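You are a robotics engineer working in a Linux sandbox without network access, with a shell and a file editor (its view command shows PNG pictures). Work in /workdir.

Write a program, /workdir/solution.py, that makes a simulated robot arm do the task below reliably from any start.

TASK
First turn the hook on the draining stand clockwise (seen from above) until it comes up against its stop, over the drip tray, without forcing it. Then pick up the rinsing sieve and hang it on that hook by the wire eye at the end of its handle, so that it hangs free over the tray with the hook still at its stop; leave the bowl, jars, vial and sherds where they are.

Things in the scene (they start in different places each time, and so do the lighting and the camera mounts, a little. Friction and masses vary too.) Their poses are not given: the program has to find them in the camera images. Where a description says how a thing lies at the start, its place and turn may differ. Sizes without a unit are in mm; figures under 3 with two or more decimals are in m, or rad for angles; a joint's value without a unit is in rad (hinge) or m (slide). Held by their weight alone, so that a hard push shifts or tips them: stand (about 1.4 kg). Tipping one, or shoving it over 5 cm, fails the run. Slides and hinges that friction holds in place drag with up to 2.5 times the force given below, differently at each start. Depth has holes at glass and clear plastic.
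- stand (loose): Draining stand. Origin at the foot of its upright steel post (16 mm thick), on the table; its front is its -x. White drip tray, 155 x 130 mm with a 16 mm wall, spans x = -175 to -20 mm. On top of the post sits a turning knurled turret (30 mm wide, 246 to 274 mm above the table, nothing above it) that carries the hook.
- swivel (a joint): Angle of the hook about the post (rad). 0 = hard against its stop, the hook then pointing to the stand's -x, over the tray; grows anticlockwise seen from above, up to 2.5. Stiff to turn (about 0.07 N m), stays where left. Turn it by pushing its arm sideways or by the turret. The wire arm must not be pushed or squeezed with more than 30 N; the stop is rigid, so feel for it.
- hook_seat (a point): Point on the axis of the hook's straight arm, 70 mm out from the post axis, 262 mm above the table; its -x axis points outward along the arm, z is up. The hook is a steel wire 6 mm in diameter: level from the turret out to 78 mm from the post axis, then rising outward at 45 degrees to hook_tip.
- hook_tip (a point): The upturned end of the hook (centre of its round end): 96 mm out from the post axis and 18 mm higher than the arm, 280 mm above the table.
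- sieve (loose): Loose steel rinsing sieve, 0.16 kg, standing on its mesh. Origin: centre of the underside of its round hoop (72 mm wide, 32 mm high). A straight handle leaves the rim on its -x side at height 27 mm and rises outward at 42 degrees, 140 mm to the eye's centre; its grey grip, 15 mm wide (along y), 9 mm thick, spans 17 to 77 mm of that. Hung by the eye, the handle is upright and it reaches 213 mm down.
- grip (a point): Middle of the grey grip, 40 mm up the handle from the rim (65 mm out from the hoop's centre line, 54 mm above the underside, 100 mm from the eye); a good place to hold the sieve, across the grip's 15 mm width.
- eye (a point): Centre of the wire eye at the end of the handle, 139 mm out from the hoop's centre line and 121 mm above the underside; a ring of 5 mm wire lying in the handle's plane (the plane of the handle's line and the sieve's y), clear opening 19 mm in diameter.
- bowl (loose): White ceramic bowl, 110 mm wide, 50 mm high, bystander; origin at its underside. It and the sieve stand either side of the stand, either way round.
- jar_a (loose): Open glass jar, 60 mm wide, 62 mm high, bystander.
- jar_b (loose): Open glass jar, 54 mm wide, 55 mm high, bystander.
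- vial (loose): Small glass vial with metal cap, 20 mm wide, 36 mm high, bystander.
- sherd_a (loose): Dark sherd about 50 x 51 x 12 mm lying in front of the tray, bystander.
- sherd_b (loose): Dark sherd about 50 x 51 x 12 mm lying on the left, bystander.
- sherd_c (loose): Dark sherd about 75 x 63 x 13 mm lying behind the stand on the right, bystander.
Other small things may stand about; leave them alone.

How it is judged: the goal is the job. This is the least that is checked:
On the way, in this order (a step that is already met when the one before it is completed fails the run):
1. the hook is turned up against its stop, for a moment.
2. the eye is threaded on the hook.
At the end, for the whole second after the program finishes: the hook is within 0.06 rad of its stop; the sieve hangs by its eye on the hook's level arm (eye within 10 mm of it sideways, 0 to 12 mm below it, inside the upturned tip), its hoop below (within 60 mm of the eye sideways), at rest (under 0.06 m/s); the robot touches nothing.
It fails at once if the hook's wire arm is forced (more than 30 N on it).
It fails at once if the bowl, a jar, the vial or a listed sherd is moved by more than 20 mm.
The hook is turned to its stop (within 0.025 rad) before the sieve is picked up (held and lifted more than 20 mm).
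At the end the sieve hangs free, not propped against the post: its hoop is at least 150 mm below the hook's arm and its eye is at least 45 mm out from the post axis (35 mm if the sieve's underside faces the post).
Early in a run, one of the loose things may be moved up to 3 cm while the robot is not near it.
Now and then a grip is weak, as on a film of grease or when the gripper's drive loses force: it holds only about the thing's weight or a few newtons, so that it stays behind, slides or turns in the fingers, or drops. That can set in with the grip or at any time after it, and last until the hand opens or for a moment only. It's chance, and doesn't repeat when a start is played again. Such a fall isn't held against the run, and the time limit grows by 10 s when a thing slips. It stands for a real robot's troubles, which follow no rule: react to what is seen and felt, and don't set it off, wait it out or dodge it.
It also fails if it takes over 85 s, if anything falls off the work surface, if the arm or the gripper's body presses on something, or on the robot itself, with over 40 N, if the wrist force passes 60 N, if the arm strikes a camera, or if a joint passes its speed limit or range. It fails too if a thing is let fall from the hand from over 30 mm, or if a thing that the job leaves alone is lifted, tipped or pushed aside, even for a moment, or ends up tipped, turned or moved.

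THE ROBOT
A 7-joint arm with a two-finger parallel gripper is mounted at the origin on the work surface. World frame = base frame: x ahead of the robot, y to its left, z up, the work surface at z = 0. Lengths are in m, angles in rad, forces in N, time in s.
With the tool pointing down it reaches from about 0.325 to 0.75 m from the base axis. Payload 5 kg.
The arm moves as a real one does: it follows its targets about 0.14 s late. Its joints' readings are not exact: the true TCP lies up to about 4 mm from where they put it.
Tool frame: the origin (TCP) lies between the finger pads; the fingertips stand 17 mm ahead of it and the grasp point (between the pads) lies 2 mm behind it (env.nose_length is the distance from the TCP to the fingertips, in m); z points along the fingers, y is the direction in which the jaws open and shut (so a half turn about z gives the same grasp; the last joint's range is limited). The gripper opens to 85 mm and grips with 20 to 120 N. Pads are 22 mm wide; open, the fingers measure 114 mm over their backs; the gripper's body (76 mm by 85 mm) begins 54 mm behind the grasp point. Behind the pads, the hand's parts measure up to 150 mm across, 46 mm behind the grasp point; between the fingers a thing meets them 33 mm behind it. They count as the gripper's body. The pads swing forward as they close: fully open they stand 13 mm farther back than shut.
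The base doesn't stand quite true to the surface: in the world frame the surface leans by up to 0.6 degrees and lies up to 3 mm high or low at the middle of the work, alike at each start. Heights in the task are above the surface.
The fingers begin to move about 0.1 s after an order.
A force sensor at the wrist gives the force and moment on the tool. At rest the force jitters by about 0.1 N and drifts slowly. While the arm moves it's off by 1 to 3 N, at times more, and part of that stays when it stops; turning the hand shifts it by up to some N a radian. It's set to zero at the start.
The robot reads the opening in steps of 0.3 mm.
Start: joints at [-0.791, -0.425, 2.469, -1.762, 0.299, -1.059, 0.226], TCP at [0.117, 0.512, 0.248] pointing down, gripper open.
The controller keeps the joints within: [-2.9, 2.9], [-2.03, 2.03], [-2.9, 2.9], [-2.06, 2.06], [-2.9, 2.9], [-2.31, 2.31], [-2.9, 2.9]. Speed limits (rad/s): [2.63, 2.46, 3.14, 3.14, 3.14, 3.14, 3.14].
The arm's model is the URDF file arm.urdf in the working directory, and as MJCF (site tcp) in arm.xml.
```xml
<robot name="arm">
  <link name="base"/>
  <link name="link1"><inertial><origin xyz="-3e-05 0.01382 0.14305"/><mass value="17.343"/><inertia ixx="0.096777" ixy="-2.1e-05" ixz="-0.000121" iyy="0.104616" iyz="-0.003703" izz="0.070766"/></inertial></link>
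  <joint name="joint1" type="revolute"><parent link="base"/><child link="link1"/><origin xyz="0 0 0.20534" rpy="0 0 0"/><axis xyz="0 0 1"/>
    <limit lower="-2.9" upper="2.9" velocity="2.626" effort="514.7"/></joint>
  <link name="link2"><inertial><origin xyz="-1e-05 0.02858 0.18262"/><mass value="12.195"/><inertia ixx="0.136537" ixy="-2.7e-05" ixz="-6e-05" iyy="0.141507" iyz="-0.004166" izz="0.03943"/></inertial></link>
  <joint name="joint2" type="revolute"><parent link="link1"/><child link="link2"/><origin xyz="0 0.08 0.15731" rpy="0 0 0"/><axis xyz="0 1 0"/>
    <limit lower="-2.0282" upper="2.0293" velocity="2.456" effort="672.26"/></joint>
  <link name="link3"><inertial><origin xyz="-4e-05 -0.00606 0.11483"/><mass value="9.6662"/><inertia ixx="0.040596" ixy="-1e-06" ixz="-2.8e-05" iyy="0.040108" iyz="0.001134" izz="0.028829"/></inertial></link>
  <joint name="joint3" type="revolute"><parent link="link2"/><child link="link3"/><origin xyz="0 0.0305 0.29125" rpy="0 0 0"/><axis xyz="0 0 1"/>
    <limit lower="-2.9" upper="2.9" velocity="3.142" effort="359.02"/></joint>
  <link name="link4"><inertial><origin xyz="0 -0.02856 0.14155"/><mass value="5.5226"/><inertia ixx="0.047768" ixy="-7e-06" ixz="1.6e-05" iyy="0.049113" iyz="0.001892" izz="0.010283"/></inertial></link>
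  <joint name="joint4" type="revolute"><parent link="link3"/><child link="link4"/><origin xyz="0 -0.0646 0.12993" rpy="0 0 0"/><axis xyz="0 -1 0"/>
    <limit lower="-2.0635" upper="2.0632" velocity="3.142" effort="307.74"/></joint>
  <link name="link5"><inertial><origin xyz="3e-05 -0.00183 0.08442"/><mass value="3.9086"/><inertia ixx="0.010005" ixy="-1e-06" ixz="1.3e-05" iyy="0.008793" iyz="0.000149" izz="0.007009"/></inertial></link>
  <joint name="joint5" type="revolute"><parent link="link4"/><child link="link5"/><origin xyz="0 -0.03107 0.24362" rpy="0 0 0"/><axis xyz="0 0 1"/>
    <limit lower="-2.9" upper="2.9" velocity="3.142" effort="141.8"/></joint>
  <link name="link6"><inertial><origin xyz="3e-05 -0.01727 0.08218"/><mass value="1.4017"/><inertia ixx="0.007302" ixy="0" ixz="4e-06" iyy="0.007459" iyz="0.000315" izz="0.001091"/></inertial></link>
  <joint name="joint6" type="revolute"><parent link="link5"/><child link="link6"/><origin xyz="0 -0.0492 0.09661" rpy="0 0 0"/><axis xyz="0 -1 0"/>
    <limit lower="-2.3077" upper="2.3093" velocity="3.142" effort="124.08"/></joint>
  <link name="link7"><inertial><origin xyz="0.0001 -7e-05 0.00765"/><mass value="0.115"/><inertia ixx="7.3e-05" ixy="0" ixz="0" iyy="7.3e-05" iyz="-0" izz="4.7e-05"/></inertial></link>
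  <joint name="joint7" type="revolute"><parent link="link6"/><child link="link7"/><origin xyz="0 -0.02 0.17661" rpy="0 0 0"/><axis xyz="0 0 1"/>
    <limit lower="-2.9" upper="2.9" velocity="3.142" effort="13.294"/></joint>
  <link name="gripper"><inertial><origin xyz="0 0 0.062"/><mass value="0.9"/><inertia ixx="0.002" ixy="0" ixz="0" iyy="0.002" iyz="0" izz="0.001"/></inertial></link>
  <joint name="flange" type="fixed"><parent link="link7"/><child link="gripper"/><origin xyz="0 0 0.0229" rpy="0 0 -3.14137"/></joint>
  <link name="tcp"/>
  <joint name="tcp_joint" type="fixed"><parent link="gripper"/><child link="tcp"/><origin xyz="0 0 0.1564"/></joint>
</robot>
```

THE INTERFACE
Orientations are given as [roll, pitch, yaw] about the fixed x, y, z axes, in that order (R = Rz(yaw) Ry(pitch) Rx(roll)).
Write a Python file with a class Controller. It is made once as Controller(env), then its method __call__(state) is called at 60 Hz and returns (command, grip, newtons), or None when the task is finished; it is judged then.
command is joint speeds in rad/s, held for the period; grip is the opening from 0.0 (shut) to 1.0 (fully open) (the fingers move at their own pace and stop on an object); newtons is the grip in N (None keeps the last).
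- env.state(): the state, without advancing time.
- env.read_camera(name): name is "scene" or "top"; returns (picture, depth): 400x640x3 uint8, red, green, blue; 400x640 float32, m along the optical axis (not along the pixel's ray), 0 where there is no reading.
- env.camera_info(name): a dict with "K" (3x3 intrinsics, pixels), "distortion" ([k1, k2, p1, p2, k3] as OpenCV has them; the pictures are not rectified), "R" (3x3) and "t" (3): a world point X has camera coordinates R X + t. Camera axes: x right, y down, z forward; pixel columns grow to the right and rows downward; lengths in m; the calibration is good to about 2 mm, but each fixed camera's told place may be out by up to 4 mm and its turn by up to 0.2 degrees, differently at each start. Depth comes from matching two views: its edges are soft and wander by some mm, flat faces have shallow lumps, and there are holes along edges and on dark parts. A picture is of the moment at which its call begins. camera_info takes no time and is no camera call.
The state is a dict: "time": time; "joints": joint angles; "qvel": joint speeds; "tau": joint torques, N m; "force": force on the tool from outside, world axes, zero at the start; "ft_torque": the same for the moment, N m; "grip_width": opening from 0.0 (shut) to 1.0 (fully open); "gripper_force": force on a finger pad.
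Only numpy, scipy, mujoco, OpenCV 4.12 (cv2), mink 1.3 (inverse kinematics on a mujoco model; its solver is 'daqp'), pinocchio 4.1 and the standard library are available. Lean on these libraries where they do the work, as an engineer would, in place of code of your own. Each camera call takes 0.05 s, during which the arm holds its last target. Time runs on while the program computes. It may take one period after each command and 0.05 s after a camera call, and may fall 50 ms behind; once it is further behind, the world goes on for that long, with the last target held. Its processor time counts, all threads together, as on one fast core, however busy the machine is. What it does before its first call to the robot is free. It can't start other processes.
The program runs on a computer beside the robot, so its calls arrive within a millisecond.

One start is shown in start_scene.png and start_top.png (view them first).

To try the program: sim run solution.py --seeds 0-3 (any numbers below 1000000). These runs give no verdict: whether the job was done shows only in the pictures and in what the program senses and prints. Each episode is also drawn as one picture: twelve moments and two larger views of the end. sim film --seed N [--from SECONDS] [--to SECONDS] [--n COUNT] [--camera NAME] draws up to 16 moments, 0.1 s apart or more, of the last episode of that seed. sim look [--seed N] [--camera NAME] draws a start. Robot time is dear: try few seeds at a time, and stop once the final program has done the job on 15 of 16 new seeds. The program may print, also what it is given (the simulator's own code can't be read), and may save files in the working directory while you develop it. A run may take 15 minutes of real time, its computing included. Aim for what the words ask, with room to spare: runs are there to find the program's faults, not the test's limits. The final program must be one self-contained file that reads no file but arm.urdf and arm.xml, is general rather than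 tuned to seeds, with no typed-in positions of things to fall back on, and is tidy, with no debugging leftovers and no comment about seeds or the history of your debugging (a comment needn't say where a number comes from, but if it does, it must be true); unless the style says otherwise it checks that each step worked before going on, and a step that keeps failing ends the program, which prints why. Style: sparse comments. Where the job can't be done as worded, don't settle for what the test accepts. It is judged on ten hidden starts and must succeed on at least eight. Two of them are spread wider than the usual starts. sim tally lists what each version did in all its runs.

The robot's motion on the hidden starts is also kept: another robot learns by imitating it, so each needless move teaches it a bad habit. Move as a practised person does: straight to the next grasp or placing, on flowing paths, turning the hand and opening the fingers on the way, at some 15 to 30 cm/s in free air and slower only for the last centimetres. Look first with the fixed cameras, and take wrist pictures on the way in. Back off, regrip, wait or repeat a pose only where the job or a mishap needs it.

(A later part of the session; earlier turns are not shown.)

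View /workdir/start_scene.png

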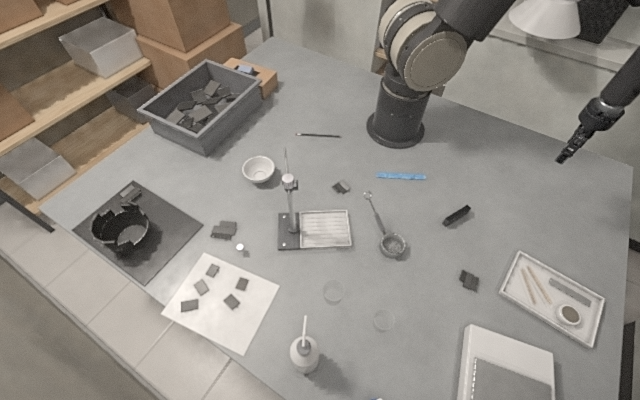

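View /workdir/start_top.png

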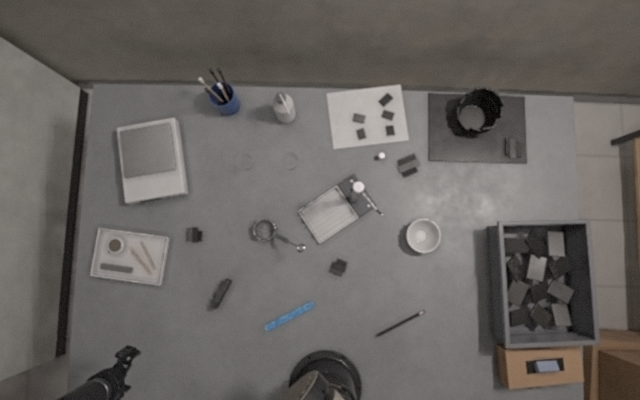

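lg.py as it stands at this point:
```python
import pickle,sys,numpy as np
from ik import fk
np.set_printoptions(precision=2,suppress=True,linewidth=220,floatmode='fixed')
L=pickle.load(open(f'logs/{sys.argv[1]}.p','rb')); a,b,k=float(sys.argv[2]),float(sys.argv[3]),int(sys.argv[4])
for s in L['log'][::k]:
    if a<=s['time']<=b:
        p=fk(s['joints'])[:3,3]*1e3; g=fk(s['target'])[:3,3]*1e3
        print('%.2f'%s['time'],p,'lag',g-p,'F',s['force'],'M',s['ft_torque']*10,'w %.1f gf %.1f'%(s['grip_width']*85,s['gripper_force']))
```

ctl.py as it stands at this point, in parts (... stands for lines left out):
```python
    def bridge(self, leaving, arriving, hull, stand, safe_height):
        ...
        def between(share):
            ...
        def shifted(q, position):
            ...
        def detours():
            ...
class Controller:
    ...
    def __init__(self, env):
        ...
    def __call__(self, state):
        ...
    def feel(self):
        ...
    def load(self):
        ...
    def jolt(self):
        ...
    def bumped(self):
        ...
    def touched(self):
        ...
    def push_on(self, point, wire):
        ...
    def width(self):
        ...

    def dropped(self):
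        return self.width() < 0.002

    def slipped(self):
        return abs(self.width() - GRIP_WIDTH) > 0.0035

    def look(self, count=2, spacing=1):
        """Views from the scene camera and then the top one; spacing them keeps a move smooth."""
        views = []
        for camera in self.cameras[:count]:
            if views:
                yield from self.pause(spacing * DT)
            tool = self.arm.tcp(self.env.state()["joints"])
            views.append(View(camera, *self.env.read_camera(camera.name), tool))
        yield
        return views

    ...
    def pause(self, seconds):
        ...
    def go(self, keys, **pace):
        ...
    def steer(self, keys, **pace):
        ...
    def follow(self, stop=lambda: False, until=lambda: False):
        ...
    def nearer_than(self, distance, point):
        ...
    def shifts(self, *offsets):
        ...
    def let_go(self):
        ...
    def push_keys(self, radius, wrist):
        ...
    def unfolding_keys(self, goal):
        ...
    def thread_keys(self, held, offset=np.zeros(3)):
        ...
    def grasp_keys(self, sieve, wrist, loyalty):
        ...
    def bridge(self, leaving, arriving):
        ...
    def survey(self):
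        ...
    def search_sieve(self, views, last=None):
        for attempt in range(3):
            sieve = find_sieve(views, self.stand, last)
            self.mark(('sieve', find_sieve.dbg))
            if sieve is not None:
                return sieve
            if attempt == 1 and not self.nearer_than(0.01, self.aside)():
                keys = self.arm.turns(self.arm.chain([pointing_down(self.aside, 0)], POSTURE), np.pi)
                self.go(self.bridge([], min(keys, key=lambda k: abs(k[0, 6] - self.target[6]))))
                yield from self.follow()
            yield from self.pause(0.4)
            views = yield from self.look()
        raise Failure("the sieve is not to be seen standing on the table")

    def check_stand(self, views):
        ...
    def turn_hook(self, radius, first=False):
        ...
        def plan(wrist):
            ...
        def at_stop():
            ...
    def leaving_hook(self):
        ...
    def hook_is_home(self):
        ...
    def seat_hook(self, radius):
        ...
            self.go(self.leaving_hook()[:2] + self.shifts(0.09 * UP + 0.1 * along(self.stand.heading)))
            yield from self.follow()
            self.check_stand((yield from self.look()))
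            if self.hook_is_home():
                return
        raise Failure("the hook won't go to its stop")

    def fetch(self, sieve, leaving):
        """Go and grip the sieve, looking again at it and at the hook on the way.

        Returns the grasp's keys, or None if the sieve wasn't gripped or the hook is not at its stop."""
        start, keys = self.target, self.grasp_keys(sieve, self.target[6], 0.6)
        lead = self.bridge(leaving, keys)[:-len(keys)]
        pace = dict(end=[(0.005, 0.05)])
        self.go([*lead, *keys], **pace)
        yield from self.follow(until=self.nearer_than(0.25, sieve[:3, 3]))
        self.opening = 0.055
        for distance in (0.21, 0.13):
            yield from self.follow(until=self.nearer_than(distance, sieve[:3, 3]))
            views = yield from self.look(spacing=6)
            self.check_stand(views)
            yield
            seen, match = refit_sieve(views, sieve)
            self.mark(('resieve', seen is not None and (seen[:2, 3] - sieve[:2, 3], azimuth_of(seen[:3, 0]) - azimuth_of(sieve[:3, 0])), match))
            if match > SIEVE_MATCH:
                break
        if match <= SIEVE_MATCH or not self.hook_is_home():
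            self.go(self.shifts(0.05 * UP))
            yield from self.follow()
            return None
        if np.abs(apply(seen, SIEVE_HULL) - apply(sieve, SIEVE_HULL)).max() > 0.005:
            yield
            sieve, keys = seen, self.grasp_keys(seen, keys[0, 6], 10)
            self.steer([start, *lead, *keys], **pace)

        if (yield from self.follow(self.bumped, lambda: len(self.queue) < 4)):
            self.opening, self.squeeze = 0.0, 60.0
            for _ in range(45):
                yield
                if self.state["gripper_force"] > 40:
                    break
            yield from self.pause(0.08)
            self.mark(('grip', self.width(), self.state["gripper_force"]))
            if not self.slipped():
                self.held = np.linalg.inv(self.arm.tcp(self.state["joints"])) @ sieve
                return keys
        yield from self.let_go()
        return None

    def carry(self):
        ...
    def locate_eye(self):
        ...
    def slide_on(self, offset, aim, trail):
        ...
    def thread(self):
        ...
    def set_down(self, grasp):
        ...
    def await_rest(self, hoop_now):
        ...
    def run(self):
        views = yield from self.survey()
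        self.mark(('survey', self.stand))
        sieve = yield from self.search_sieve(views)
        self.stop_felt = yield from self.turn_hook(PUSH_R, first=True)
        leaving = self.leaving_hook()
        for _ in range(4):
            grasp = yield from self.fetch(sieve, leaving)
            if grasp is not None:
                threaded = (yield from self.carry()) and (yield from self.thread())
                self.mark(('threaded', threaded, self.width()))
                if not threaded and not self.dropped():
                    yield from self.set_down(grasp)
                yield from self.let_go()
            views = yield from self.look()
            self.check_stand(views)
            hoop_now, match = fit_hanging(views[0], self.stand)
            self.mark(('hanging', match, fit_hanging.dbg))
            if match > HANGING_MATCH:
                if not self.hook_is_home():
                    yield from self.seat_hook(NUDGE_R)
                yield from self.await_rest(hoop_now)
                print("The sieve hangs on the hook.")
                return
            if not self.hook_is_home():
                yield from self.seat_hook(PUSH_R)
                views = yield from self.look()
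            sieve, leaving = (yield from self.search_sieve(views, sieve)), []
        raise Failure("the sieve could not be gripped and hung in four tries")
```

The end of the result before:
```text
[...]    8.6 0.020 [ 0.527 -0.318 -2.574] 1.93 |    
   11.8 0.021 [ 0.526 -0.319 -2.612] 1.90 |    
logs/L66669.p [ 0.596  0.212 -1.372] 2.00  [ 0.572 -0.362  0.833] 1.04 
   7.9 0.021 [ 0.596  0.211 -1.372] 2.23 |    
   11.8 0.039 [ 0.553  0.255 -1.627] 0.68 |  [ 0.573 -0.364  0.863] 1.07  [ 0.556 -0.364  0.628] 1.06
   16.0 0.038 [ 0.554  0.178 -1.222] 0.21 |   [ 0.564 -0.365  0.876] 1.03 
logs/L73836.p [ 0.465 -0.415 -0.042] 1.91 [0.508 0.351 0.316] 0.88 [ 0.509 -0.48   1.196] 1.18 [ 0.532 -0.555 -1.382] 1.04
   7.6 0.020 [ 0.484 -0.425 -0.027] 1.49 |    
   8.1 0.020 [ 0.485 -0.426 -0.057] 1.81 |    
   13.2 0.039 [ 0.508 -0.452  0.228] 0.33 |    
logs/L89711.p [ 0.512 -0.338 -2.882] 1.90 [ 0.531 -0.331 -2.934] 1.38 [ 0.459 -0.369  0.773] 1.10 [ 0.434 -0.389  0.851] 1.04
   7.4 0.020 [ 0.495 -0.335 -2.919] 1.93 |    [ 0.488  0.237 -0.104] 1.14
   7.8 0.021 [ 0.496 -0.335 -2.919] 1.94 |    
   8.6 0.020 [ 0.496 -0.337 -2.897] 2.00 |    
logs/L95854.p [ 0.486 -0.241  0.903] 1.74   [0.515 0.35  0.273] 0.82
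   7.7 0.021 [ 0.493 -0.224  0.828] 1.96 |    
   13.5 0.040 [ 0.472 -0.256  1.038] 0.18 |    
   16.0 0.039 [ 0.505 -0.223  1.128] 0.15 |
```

```bash
cd /workdir; python3 - <<'E'
def R(a,b):
    global s
    assert s.count(a)>=1,a
    s=s.replace(a,b)
s=open('head.py').read()
R("0.6, 1.25, 0.3, 1.4","0.6, 1.55, 0.3, 1.4")
open('head.py','w').write(s)
s=open('ctl.py').read()
a=s.index("    def fetch"); b=s.index("    def carry")
s=s[:a]+'''    def fetch(self, sieve, leaving):
        """Go and grip the sieve. Returns the grasp's keys, or None if that failed or the hook is not at its stop."""
        start, keys = self.target, self.grasp_keys(sieve, self.target[6], 0.6)
        lead = self.bridge(leaving, keys)[:-len(keys)]
        pace = dict(end=[(0.005, 0.05)])
        self.go([*lead, *keys], **pace)
        yield from self.follow(until=self.nearer_than(0.27, sieve[:3, 3]))
        self.opening = 0.055
        yield from self.follow(until=self.nearer_than(0.2, sieve[:3, 3]))
        seen = find_sieve((yield from self.look(1)), self.stand, sieve)
        self.mark(('resieve', find_sieve.dbg))
        if seen is not None and np.linalg.norm(seen[:3, 3] - sieve[:3, 3]) > 0.007:
            yield
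            sieve, keys = seen, self.grasp_keys(seen, keys[0, 6], 10)
            self.steer([start, *lead, *keys], **pace)

        if (yield from self.follow(self.bumped, lambda: len(self.queue) < 4)):
            self.opening, self.squeeze = 0.0, 50.0
            yield from self.follow()
            self.check_stand((yield from self.look()))
            for _ in range(30):
                if self.state["gripper_force"] > 35:
                    break
                yield
            yield from self.pause(0.06)
            self.mark(('grip', self.width(), self.state["gripper_force"]))
            if self.hook_is_home() and not self.slipped():
                self.held = np.linalg.inv(self.arm.tcp(self.state["joints"])) @ sieve
                return keys
        yield from self.let_go()
        return None

'''+s[b:]
R('''            sieve = find_sieve(views, self.stand, last)
            self.mark(('sieve', find_sieve.dbg))
''','''            sieve = None if last is None else find_sieve(views, self.stand, last)
            if sieve is None:
                sieve = find_sieve(views, self.stand)
            self.mark(('sieve', find_sieve.dbg))
''')
R('''        leaving = self.leaving_hook()
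        for _ in range(4):
''','''        leaving = self.leaving_hook()

        # The sieve may have been moved meanwhile.
        self.go(self.shifts(0.004 * along(self.stand.heading + np.pi / 2)))
        seen = find_sieve((yield from self.look()), self.stand, sieve)
        self.mark(('sieve at stop', find_sieve.dbg))
        sieve = sieve if seen is None else seen
        for _ in range(4):
''')
R("    def look(self, count=2, spacing=1):\n        \"\"\"Views from the scene camera and then the top one; spacing them keeps a move smooth.\"\"\"","    def look(self, count=2):\n        \"\"\"Views from the scene camera and then the top one.\"\"\"")
R('''            if views:
                yield from self.pause(spacing * DT)
''','')
R('''tool))
        yield
''','''tool))
            yield
''')
open('ctl.py','w').write(s)
E
cat head.py ctl.py tail.py > dev.py; sim run dev.py --seeds 4-9 | cut -c1-230
```

```text
seed 4: ran (19.58 s, 0.27 s of it while the program computed)
  peaks (forces smoothed over 0.04 s; joint_speed as a share of its limit): {'wrist_N': 17.25, 'joint_speed': 0.46}
  printed:
    The sieve hangs on the hook.
    log L57126
    0.20 ('survey', Stand(post=([0.5661, 0.0497]), heading=(1.8376929893234615), swivel=(1.6250000000000004)))
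    0.20 ('sieve', [(([ 0.533 , -0.3315, -2.5666]), (2.06)), (([ 0.555 , -0.314 , -2.5891]), (1.47)), (([ 0.502 , -0.3665,  0.9884]), (1.29)), (([ 0.4765, -0.382 ,  0.8659]), (1.3))])
    2.71 ('relook', ([-0.0007,  0.0023]), (0.007500000000000062), (0.8657582468877256))
    6.11 ('felt', True, ([1.9549, 1.8575, 1.9335, 1.8951, 2.7998]), (0.006722917860108546))
    6.24 ('sieve at stop', [(([ 0.5245, -0.316 , -2.5591]), (2.04))])
    8.35 ('resieve', [(([ 0.525 , -0.3185, -2.5816]), (1.93))])
    9.83 ('stand', 2, Stand(post=([0.5662, 0.0499]), heading=(1.8404794398577113), swivel=(-0.006249999999999867)), [(0.86), (0.66)], [(0.003), (-0.015)])
    10.12 ('grip', 0.013705503512880563, 50.35275399684906)
    13.80 ('eye', 2, (-0.01), ([ 0.    , -0.0047, -0.0022]), ([0.5736, 0.6287], dtype=float32))
    16.53 ('touch', True, ([ 0.064 , -0.0002, -0.0084]), [([0.0718, 0.2177, 4.606 ]), ([-0.5995, -0.1628, -0.0033])])
    16.53 ('push', ([0.    , 0.0038, 1.    ]))
    16.53 ('threaded', True, 0.013705503512880563)
    17.83 ('stand', 2, Stand(post=([0.5656, 0.0498]), heading=(1.8383916348816842), swivel=(0.003750000000000142)), [(0.84), (0.88)], [(0.018), (-0.01)])
    17.83 ('hanging', (2.189103536998775), ([0.063, 0.014, 0.018, 0.   ]))
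    17.98 ('swing', ([0.0625, 0.008 , 0.024 , 0.    ]))
    18.13 ('swing', ([0.0625, 0.008 , 0.024 , 0.    ]))
    18.28 ('swing', ([ 0.062, -0.008,  0.008,  0.06 ]))
seed 5: ran (19.02 s, 0.27 s of it while the program computed)
  peaks (forces smoothed over 0.04 s; joint_speed as a share of its limit): {'wrist_N': 9.17, 'joint_speed': 0.55}
  printed:
    The sieve hangs on the hook.
    log L73836
    0.20 ('survey', Stand(post=([ 0.6296, -0.035 ]), heading=(1.9599818879168878), swivel=(0.9724999999999999)))
    0.20 ('sieve', [(([ 0.4655, -0.4155, -0.0416]), (1.91)), (([0.5085, 0.3505, 0.3159]), (0.88)), (([ 0.5095, -0.48  ,  1.1959]), (1.18)), (([ 0.532 , -0.5555, -1.3816]), (1.04))])
    3.05 ('relook', ([-0.0015,  0.0015]), (0.018749999999999822), (0.8996838937106737))
    5.65 ('felt', True, ([1.6425, 1.5458, 1.4742, 1.4385, 2.7247]), (0.010182940498448997))
    5.78 ('sieve at stop', [(([ 0.485 , -0.4285, -0.0191]), (1.71))])
    7.98 ('resieve', [(([ 0.4835, -0.428 , -0.0341]), (1.59))])
    9.47 ('stand', 2, Stand(post=([ 0.6299, -0.035 ]), heading=(1.9627308386037394), swivel=(-0.008750000000000036)), [(0.89), (0.95)], [(-0.005), (-0.012)])
    9.75 ('grip', 0.014010070257611243, 48.53021264076233)
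    13.43 ('eye', 2, (-0.002), ([ 0.0016,  0.0016, -0.0016]), ([0.6535, 0.5591], dtype=float32))
    15.97 ('touch', True, ([ 0.0639, -0.0005, -0.0033]), [([-0.4838,  0.3304,  3.3578]), ([-0.3691, -0.14  ,  0.012 ])])
    15.97 ('push', ([ 0.    , -0.0254,  0.9997]))
    15.97 ('threaded', True, 0.014010070257611243)
    17.27 ('stand', 2, Stand(post=([ 0.6292, -0.0345]), heading=(1.9529835668327886), swivel=(-0.02750000000000008)), [(0.91), (0.95)], [(0.017), (-0.073)])
    17.27 ('hanging', (1.975307093894563), ([0.062, 0.022, 0.036, 0.11 ]))
    17.42 ('swing', ([0.0615, 0.012 , 0.02  , 0.09  ]))
    17.57 ('swing', ([ 0.0615, -0.008 ,  0.006 ,  0.14  ]))
    17.72 ('swing', ([ 0.062, -0.012,  0.004,  0.12 ]))
seed 6: ran (17.97 s, 0.22 s of it while the program computed)
  peaks (forces smoothed over 0.04 s; joint_speed as a share of its limit): {'wrist_N': 15.87, 'joint_speed': 0.44}
  printed:
    The sieve hangs on the hook.
    log L62689
    0.21 ('survey', Stand(post=([ 0.4929, -0.0269]), heading=(2.014052224857041), swivel=(2.10375)))
    0.21 ('sieve', [(([ 0.48  ,  0.2995, -1.0116]), (2.01)), (([ 0.517 , -0.304 ,  0.9209]), (0.96)), (([ 0.5645, -0.355 ,  0.7709]), (0.92)), (([0.6275, 0.4755, 0.0209]), (1.0))])
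    2.68 ('relook', ([0.0004, 0.0004]), (0.015000000000000124), (0.9155021516987543))
    6.52 ('felt', True, ([1.7467, 1.7951, 1.7027, 1.7143, 2.3134]), (0.010936202214977129))
    6.65 ('sieve at stop', [(([ 0.462 ,  0.2925, -1.0266]), (2.31))])
    8.23 ('resieve', [(([ 0.461 ,  0.29  , -1.0266]), (2.3))])
    9.65 ('stand', 2, Stand(post=([ 0.4935, -0.0272]), heading=(2.021182193729624), swivel=(0.013749999999999929)), [(0.94), (0.99)], [(0.035), (-0.008)])
    9.92 ('grip', 0.014314637002341922, 47.04667488578707)
    11.98 ('eye', 2, (0.014), ([ 0.    , -0.0003, -0.0033]), ([0.5841, 0.5653], dtype=float32))
    14.77 ('touch', True, ([ 0.0642, -0.0004, -0.0088]), [([-0.274 ,  0.2742,  3.7826]), ([-0.4523, -0.2136, -0.0018])])
    14.77 ('push', ([-0.    ,  0.0061,  1.    ]))
    14.77 ('threaded', True, 0.014010070257611243)
    16.07 ('stand', 2, Stand(post=([ 0.4928, -0.0275]), heading=(2.02439320172704), swivel=(0.013749999999999929)), [(0.81), (0.93)], [(0.022), (0.005)])
    16.07 ('hanging', (2.0297335652827546), ([0.0645, 0.004 , 0.012 , 0.06  ]))
    16.22 ('swing', ([ 0.063, -0.012,  0.022, -0.12 ]))
    16.37 ('swing', ([ 0.0665, -0.064 , -0.004 , -0.72  ]))
    16.52 ('swing', ([ 0.064, -0.052,  0.004, -0.69 ]))
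    16.67 ('swing', ([ 0.0655, -0.052 ,  0.    , -0.72  ]))
seed 7: stopped at 24.90 s: the program stopped with an error, or used up its computing time (24.9 s, 0.2 s of it while the program computed)
  peaks (forces smoothed over 0.04 s; joint_speed as a share of its limit): {'wrist_N': 10.95, 'joint_speed': 0.52}
  printed:
    Traceback (most recent call last):
      File "/workdir/dev.py", line 1061, in __call__
        pickle.dump(dict(shots=s.shots, log=s.log, info=s.info, note={k: [x.__dict__ if isinstance(x, Stand) else x for x in v] for k, v in s.note.items()}), open(f'logs/{name}.p', 'wb'))
        ~~~~~~~~~~~^^^^^^^^^^^^^^^^^^^^^^^^^^^^^^^^^^^^^^^^^^^^^^^^^^^^^^^^^^^^^^^^^^^^^^^^^^^^^^^^^^^^^^^^^^^^^^^^^^^^^^^^^^^^^^^^^^^^^^^^^^^^^^^^^^^^^^^^^^^^^^^^^^^^^^^^^^^^^^^^^^^^^^^^
    OSError: [Errno 27] File too large
    The sieve hangs on the hook.
    log L10106
    0.20 ('survey', Stand(post=([ 0.5906, -0.0712]), heading=(1.9224692285840053), swivel=(1.2737500000000004)))
    0.20 ('sieve', [(([0.5735, 0.2965, 1.7484]), (2.0)), (False, 0), (([0.5765, 0.279 , 1.7109]), (1.45)), (([ 0.573 , -0.409 ,  1.0209]), (1.03))])
    3.05 ('relook', ([0.0218, 0.0075]), (0.01124999999999976), (0.8280367326116708))
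    6.03 ('felt', True, ([0.946 , 0.8965, 0.8854, 0.8835, 2.1674]), (0.008749868672836189))
    6.17 ('sieve at stop', [(([0.572 , 0.2965, 1.7784]), (2.01))])
    7.82 ('resieve', [(([0.5715, 0.296 , 1.7934]), (2.01))])
    9.25 ('stand', 2, Stand(post=([ 0.6134, -0.0634]), heading=(1.923294560754906), swivel=(0.03000000000000025)), [(0.82), (0.91)], [(0.045), (0.015)])
    9.53 ('grip', 0.014010070257611243, 49.97223615646362)
    12.67 ('eye', 2, (0.034), ([-0.0047,  0.0087,  0.0013]), ([0.504 , 0.5071], dtype=float32))
    15.50 ('touch', True, ([ 0.0642, -0.0005, -0.0068]), [([-0.2064,  0.8498,  3.302 ]), ([-0.4082, -0.1484,  0.0076])])
    15.50 ('push', ([-0.    , -0.0141,  0.9999]))
    15.50 ('threaded', True, 0.013705503512880563)
    16.80 ('stand', 2, Stand(post=([ 0.6132, -0.0631]), heading=(1.9199131824129887), swivel=(0.02124999999999999)), [(0.77), (0.87)], [(0.052), (-0.01)])
    16.80 ('hanging', (2.1280895588414577), ([ 0.0665, -0.012 ,  0.02  ,  0.09  ]))
    16.95 ('swing', ([ 0.0685,  0.114 , -0.008 ,  0.11  ]))
    17.10 ('swing', ([0.0665, 0.074 , 0.008 , 0.23  ]))
    17.25 ('swing', ([ 0.0655, -0.048 ,  0.008 ,  0.2   ]))
    17.40 ('swing', ([ 0.0645, -0.106 ,  0.022 ,  0.14  ]))
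    17.55 ('swing', ([ 0.0655, -0.044 ,  0.026 ,  0.12  ]))
    17.70 ('swing', ([0.067, 0.068, 0.004, 0.12 ]))
    17.85 ('swing', ([0.0675, 0.114 , 0.004 , 0.17  ]))
    18.00 ('swing', ([0.067, 0.04 , 0.004, 0.2  ]))
    18.15 ('swing', ([ 0.0655, -0.068 ,  0.014 ,  0.17  ]))
    18.30 ('swing', ([ 0.065, -0.09 ,  0.03 ,  0.14 ]))
    18.45 ('swing', ([ 0.066, -0.012,  0.014,  0.11 ]))
    18.60 ('swing', ([0.0675, 0.078 , 0.006 , 0.14  ]))
    18.75 ('swing', ([0.067, 0.098, 0.012, 0.2  ]))
    18.90 ('swing', ([0.066, 0.012, 0.   , 0.17 ]))
    19.05 ('swing', ([ 0.065, -0.074,  0.02 ,  0.17 ]))
    19.20 ('swing', ([ 0.0655, -0.078 ,  0.018 ,  0.14  ]))
    19.35 ('swing', ([0.0665, 0.012 , 0.008 , 0.06  ]))
    19.50 ('swing', ([0.068, 0.082, 0.   , 0.11 ]))
    19.65 ('swing', ([0.0675, 0.074 , 0.004 , 0.17  ]))
    19.80 ('swing', ([ 0.066, -0.008,  0.008,  0.23 ]))
    19.95 ('swing', ([ 0.065, -0.074,  0.018,  0.17 ]))
    20.10 ('swing', ([ 0.0655, -0.056 ,  0.018 ,  0.14  ]))
    20.25 ('swing', ([ 0.067,  0.026, -0.004,  0.06 ]))
    20.40 ('swing', ([0.0675, 0.086 , 0.    , 0.11  ]))
    20.55 ('swing', ([0.0675, 0.048 , 0.008 , 0.17  ]))
    20.70 ('swing', ([ 0.0655, -0.026 ,  0.016 ,  0.2   ]))
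    20.85 ('swing', ([ 0.065, -0.068,  0.022,  0.17 ]))
    21.00 ('swing', ([ 0.066, -0.034,  0.014,  0.14 ]))
    21.15 ('swing', ([0.068, 0.04 , 0.01 , 0.14 ]))
    21.30 ('swing', ([0.067, 0.078, 0.008, 0.17 ]))
    21.45 ('swing', ([0.0675, 0.026 , 0.008 , 0.17  ]))
    21.60 ('swing', ([ 0.066, -0.038,  0.014,  0.17 ]))
    21.75 ('swing', ([ 0.066, -0.06 ,  0.014,  0.14 ]))
    21.90 ('swing', ([ 0.0665, -0.012 ,  0.01  ,  0.08  ]))
    22.05 ('swing', ([0.0675, 0.052 , 0.    , 0.08  ]))
    22.20 ('swing', ([0.067, 0.064, 0.004, 0.14 ]))
    22.35 ('swing', ([0.066, 0.016, 0.008, 0.17 ]))
    22.50 ('swing', ([ 0.0655, -0.038 ,  0.01  ,  0.14  ]))
    22.65 ('swing', ([ 0.066, -0.042,  0.012,  0.12 ]))
    22.80 ('swing', ([0.066, 0.012, 0.012, 0.12 ]))
    22.95 ('swing', ([0.0675, 0.052 , 0.004 , 0.11  ]))
    23.10 ('swing', ([0.068, 0.036, 0.004, 0.14 ]))
    23.25 ('swing', ([0.066, 0.   , 0.008, 0.14 ]))
    23.40 ('swing', ([ 0.0655, -0.038 ,  0.018 ,  0.17  ]))
    23.55 ('swing', ([ 0.0665, -0.03  ,  0.006 ,  0.11  ]))
    23.70 ('swing', ([0.066, 0.026, 0.006, 0.11 ]))
    23.85 ('swing', ([0.066, 0.052, 0.006, 0.14 ]))
    24.00 ('swing', ([0.066, 0.034, 0.008, 0.17 ]))
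    24.15 ('swing', ([ 0.066, -0.012,  0.01 ,  0.17 ]))
    24.30 ('swing', ([ 0.0655, -0.034 ,  0.026 ,  0.17  ]))
    24.45 ('swing', ([ 0.0665, -0.012 ,  0.014 ,  0.11  ]))
    24.60 ('swing', ([0.066, 0.034, 0.004, 0.11 ]))
    24.75 ('swing', ([0.066, 0.046, 0.008, 0.17 ]))
    24.90 ('swing', ([0.066, 0.018, 0.006, 0.17 ]))
seed 8: ran (19.07 s, 0.26 s of it while the program computed)
  peaks (forces smoothed over 0.04 s; joint_speed as a share of its limit): {'wrist_N': 11.42, 'joint_speed': 0.49}
  printed:
    The sieve hangs on the hook.
    log L55450
    0.20 ('survey', Stand(post=([ 0.5879, -0.0767]), heading=(2.2584073464101877), swivel=(1.955000000000001)))
    0.20 ('sieve', [(([ 0.5125, -0.3015, -2.7866]), (2.12)), (([ 0.499 , -0.309 , -2.7691]), (1.64)), (([ 0.432 , -0.359 ,  0.8809]), (1.26)), (([ 0.5425, -0.278 , -2.7116]), (1.44))])
    3.01 ('relook', ([0.0007, 0.0011]), (0.003750000000000142), (0.7844063739709752))
    6.74 ('felt', True, ([1.7153, 1.7261, 1.6441, 1.6476, 2.7637]), (0.010458594943931138))
    6.88 ('sieve at stop', [(([ 0.528 , -0.2975, -2.7866]), (2.18))])
    8.47 ('resieve', [(([ 0.529 , -0.297 , -2.7791]), (2.23))])
    9.86 ('stand', 2, Stand(post=([ 0.5886, -0.0766]), heading=(2.251226453525006), swivel=(0.0)), [(0.79), (0.76)], [(-0.002), (0.002)])
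    10.14 ('grip', 0.013705503512880563, 49.51586365699768)
    13.21 ('eye', 2, (0.01), ([ 0.01  , -0.0031,  0.0003]), ([0.6025, 0.5867], dtype=float32))
    16.02 ('touch', True, ([ 0.0641,  0.    , -0.0077]), [([-0.1064,  0.2791,  3.7377]), ([-0.4519, -0.3689,  0.0358])])
    16.02 ('push', ([-0.    , -0.0579,  0.9983]))
    16.02 ('threaded', True, 0.013705503512880563)
    17.32 ('stand', 2, Stand(post=([ 0.5895, -0.0768]), heading=(2.2599345519210257), swivel=(0.003750000000000142)), [(0.74), (0.8)], [(-0.01), (0.018)])
    17.32 ('hanging', (2.0879177189045945), ([0.0625, 0.    , 0.004 , 0.    ]))
    17.48 ('swing', ([ 0.06 ,  0.012,  0.   , -0.03 ]))
    17.62 ('swing', ([ 0.0615, -0.004 ,  0.    ,  0.03  ]))
    17.77 ('swing', ([ 0.062,  0.008,  0.   , -0.06 ]))
seed 9: ran (1.63 s, 0.2 s of it while the program computed)
  peaks (forces smoothed over 0.04 s; joint_speed as a share of its limit): {'wrist_N': 0.04, 'joint_speed': 0.0}
  printed:
    Giving up: the hook is out of reach
    log L35115
    0.20 ('survey', Stand(post=([ 0.697 , -0.1166]), heading=(2.258614652016254), swivel=(1.7725000000000009)))
    0.20 ('sieve', [(([0.605 , 0.156 , 0.7134]), (2.06)), (([0.621 , 0.162 , 0.9209]), (1.26)), (([ 0.566 , -0.343 ,  0.8759]), (1.0)), (([ 0.593 , -0.3295,  2.8634]), (0.89))])
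seed 4 drawn, picture: /workdir/pics/film_29_4.png
seed 5 drawn, picture: /workdir/pics/film_29_5.png
seed 6 drawn, picture: /workdir/pics/film_29_6.png
seed 7 drawn, picture: /workdir/pics/film_29_7.png
seed 8 drawn, picture: /workdir/pics/film_29_8.png
seed 9 drawn, picture: /workdir/pics/film_29_9.png
6 run
```

```bash
cd /workdir; python3 lg.py L57126 16.2 17.0 2;  python3 lg.py L57126 9.6 10.6 3; sim film --seed 7 --from 9.4 --to 16.9 --n 16 --camera scene
```

View /workdir/pics/film_29_7.png

```text
16.20 [551.93 110.93 160.39] lag [-0.56  0.11 -3.63] F [ 0.01  1.15 -0.91] M [7.51 1.93 0.36] w 13.7 gf 48.8
16.23 [551.94 110.98 159.91] lag [-0.57  0.06 -3.61] F [-0.13  1.07 -0.73] M [7.70 1.75 0.29] w 13.7 gf 48.8
16.27 [551.91 111.05 159.32] lag [-0.54 -0.00 -3.49] F [ 0.31  0.84 -1.02] M [7.75 1.86 0.27] w 13.7 gf 48.8
16.30 [551.85 111.11 158.66] lag [-0.48 -0.06 -3.30] F [ 0.37  0.73 -1.05] M [7.78 1.88 0.23] w 13.7 gf 48.8
16.33 [551.79 111.15 157.98] lag [-0.42 -0.11 -3.09] F [ 0.71  0.97 -1.15] M [7.49 2.01 0.23] w 13.7 gf 48.8
16.37 [551.73 111.16 157.30] lag [-0.36 -0.12 -2.87] F [ 0.68  1.01 -1.17] M [7.80 2.09 0.10] w 13.7 gf 48.8
16.40 [551.67 111.16 156.64] lag [-0.30 -0.12 -2.68] F [ 0.56  1.04 -0.62] M [7.78 1.80 0.21] w 13.7 gf 48.8
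16.43 [551.62 111.14 156.01] lag [-0.25 -0.10 -2.51] F [ 0.37  1.19 -0.74] M [7.52 1.89 0.20] w 13.7 gf 48.8
16.47 [551.58 111.12 155.41] lag [-0.22 -0.08 -2.38] F [ 0.15  0.90 -0.54] M [7.64 1.96 0.30] w 13.7 gf 48.8
16.50 [551.56 111.10 154.86] lag [-0.19 -0.06 -2.30] F [0.58 1.38 1.62] M [4.60 1.01 0.15] w 13.7 gf 48.9
16.53 [551.55 111.03 154.46] lag [-0.00  0.04  0.17] F [0.35 1.21 5.69] M [-1.26 -0.47  0.33] w 13.7 gf 49.2
16.57 [551.60 110.91 154.25] lag [-0.05  0.16  0.39] F [0.26 1.27 8.27] M [-4.55 -1.38 -0.14] w 13.7 gf 49.5
16.60 [551.62 110.80 154.14] lag [-0.07  0.27  0.50] F [0.19 1.39 9.44] M [-6.14 -1.70 -0.16] w 13.7 gf 49.6
16.63 [551.63 110.76 154.11] lag [-0.08  0.31  0.52] F [0.19 1.80 9.61] M [-6.37 -1.74 -0.32] w 13.7 gf 49.7
16.67 [551.61 110.77 154.06] lag [-0.07  0.30  0.58] F [0.62 0.96 1.40] M [4.87 1.13 0.30] w 17.4 gf 0.0
16.70 [551.63 110.78 154.08] lag [-0.08  0.29  0.55] F [0.74 1.18 1.43] M [4.87 1.19 0.42] w 21.9 gf 0.0
16.73 [551.63 110.79 154.11] lag [-0.08  0.28  0.53] F [0.47 1.33 1.25] M [5.03 1.23 0.36] w 27.1 gf 0.0
16.77 [551.64 110.80 154.14] lag [-0.09  0.27  0.50] F [1.07 1.27 1.14] M [5.08 1.17 0.46] w 32.0 gf 0.0
16.80 [551.65 110.83 154.19] lag [-0.11  0.24  0.45] F [0.56 1.16 1.30] M [5.06 1.17 0.19] w 36.9 gf 0.0
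16.83 [551.67 110.86 154.24] lag [-0.15  0.32  0.48] F [0.65 1.08 1.29] M [4.98 1.17 0.39] w 41.7 gf 0.0
16.87 [551.69 110.89 154.31] lag [-0.26  0.75  0.77] F [0.63 1.29 1.34] M [5.05 1.29 0.20] w 46.9 gf 0.0
16.90 [551.71 110.91 154.37] lag [-0.50  1.71  1.51] F [0.55 1.01 1.29] M [5.02 1.23 0.34] w 49.6 gf 0.0
16.93 [551.73 110.94 154.44] lag [-0.88  3.31  2.79] F [0.82 1.11 1.41] M [4.90 1.15 0.19] w 49.9 gf 0.0
16.97 [551.70 111.01 154.59] lag [-1.35  5.53  4.63] F [0.55 1.12 1.07] M [5.17 1.30 0.38] w 49.9 gf 0.0
17.00 [551.46 111.19 155.00] lag [-1.73  8.22  6.87] F [0.68 0.89 0.99] M [4.98 1.26 0.26] w 49.9 gf 0.0
9.62 [ 524.92 -316.11   57.92] lag [-0.44  0.12 -4.68] F [-0.31  1.91  0.13] M [ 0.76  0.20 -0.15] w 55.1 gf 0.0
9.67 [ 525.47 -316.35   57.39] lag [-0.99  0.37 -4.39] F [-0.04  2.21  0.47] M [ 0.58  0.16 -0.10] w 55.1 gf 0.0
9.77 [ 525.75 -316.53   56.17] lag [-1.28  0.54 -3.17] F [-0.53  2.21  0.15] M [ 0.64  0.24 -0.01] w 53.6 gf 0.0
9.87 [ 525.28 -316.42   54.79] lag [-0.81  0.44 -1.79] F [-0.41  1.76  0.23] M [ 0.54  0.32 -0.18] w 39.3 gf 0.0
9.92 [ 525.04 -316.36   54.21] lag [-0.56  0.38 -1.21] F [-0.41  1.83 -0.08] M [ 0.69  0.09 -0.09] w 32.0 gf 0.0
9.97 [ 524.84 -316.30   53.77] lag [-0.36  0.32 -0.77] F [-0.35  1.65  0.06] M [ 0.78  0.18 -0.04] w 24.4 gf 0.0
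10.02 [ 524.72 -316.23   53.46] lag [-0.24  0.24 -0.46] F [-0.38  1.97 -0.26] M [ 0.63  0.20 -0.17] w 16.8 gf 0.0
10.07 [ 524.63 -316.27   53.39] lag [-0.15  0.29 -0.39] F [-7.85 -2.17 16.73] M [-6.96 12.54 -0.30] w 13.7 gf 50.6
10.12 [ 524.64 -316.28   53.40] lag [-0.16  0.29 -0.40] F [-6.94 -1.36 15.76] M [-5.55 11.71 -0.18] w 13.7 gf 50.4
10.17 [ 524.64 -316.28   53.40] lag [-0.14  0.29  0.01] F [-6.87 -1.21 15.49] M [-5.01 11.48 -0.16] w 13.7 gf 50.4
10.22 [ 524.64 -316.28   53.40] lag [-0.06  0.29  1.89] F [-6.98 -1.27 15.70] M [-5.14 11.58 -0.23] w 13.7 gf 50.4
10.27 [ 524.65 -316.28   53.42] lag [0.09 0.28 5.29] F [-6.63 -0.69 13.89] M [-4.49 10.98 -0.25] w 13.7 gf 50.3
10.32 [ 524.68 -316.10   53.63] lag [ 0.30  0.10 10.57] F [ 0.32  1.97 -2.12] M [-0.32 -0.89 -0.72] w 13.7 gf 48.7
10.37 [ 524.15 -315.48   54.51] lag [ 1.15 -0.51 17.34] F [-0.36  2.42 -3.42] M [ 0.25  0.97 -0.23] w 13.7 gf 48.7
10.42 [ 523.34 -314.84   56.92] lag [ 2.32 -1.11 24.52] F [-1.17  2.96 -3.65] M [ 0.13  1.52 -0.12] w 13.7 gf 48.7
10.47 [ 523.11 -314.52   61.57] lag [ 2.95 -1.37 31.44] F [-0.68  1.89 -3.78] M [ 0.27  1.15 -0.16] w 13.7 gf 48.7
10.52 [ 523.40 -314.56   68.86] lag [ 3.05 -1.25 37.57] F [-0.68  2.17 -4.96] M [ 0.15  1.32 -0.19] w 13.7 gf 48.7
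10.57 [ 524.01 -314.78   78.77] lag [ 2.76 -0.95 41.91] F [-0.09  1.65 -3.58] M [-0.02  1.11 -0.12] w 13.7 gf 48.7
picture: /workdir/pics/part_3_7.png
```

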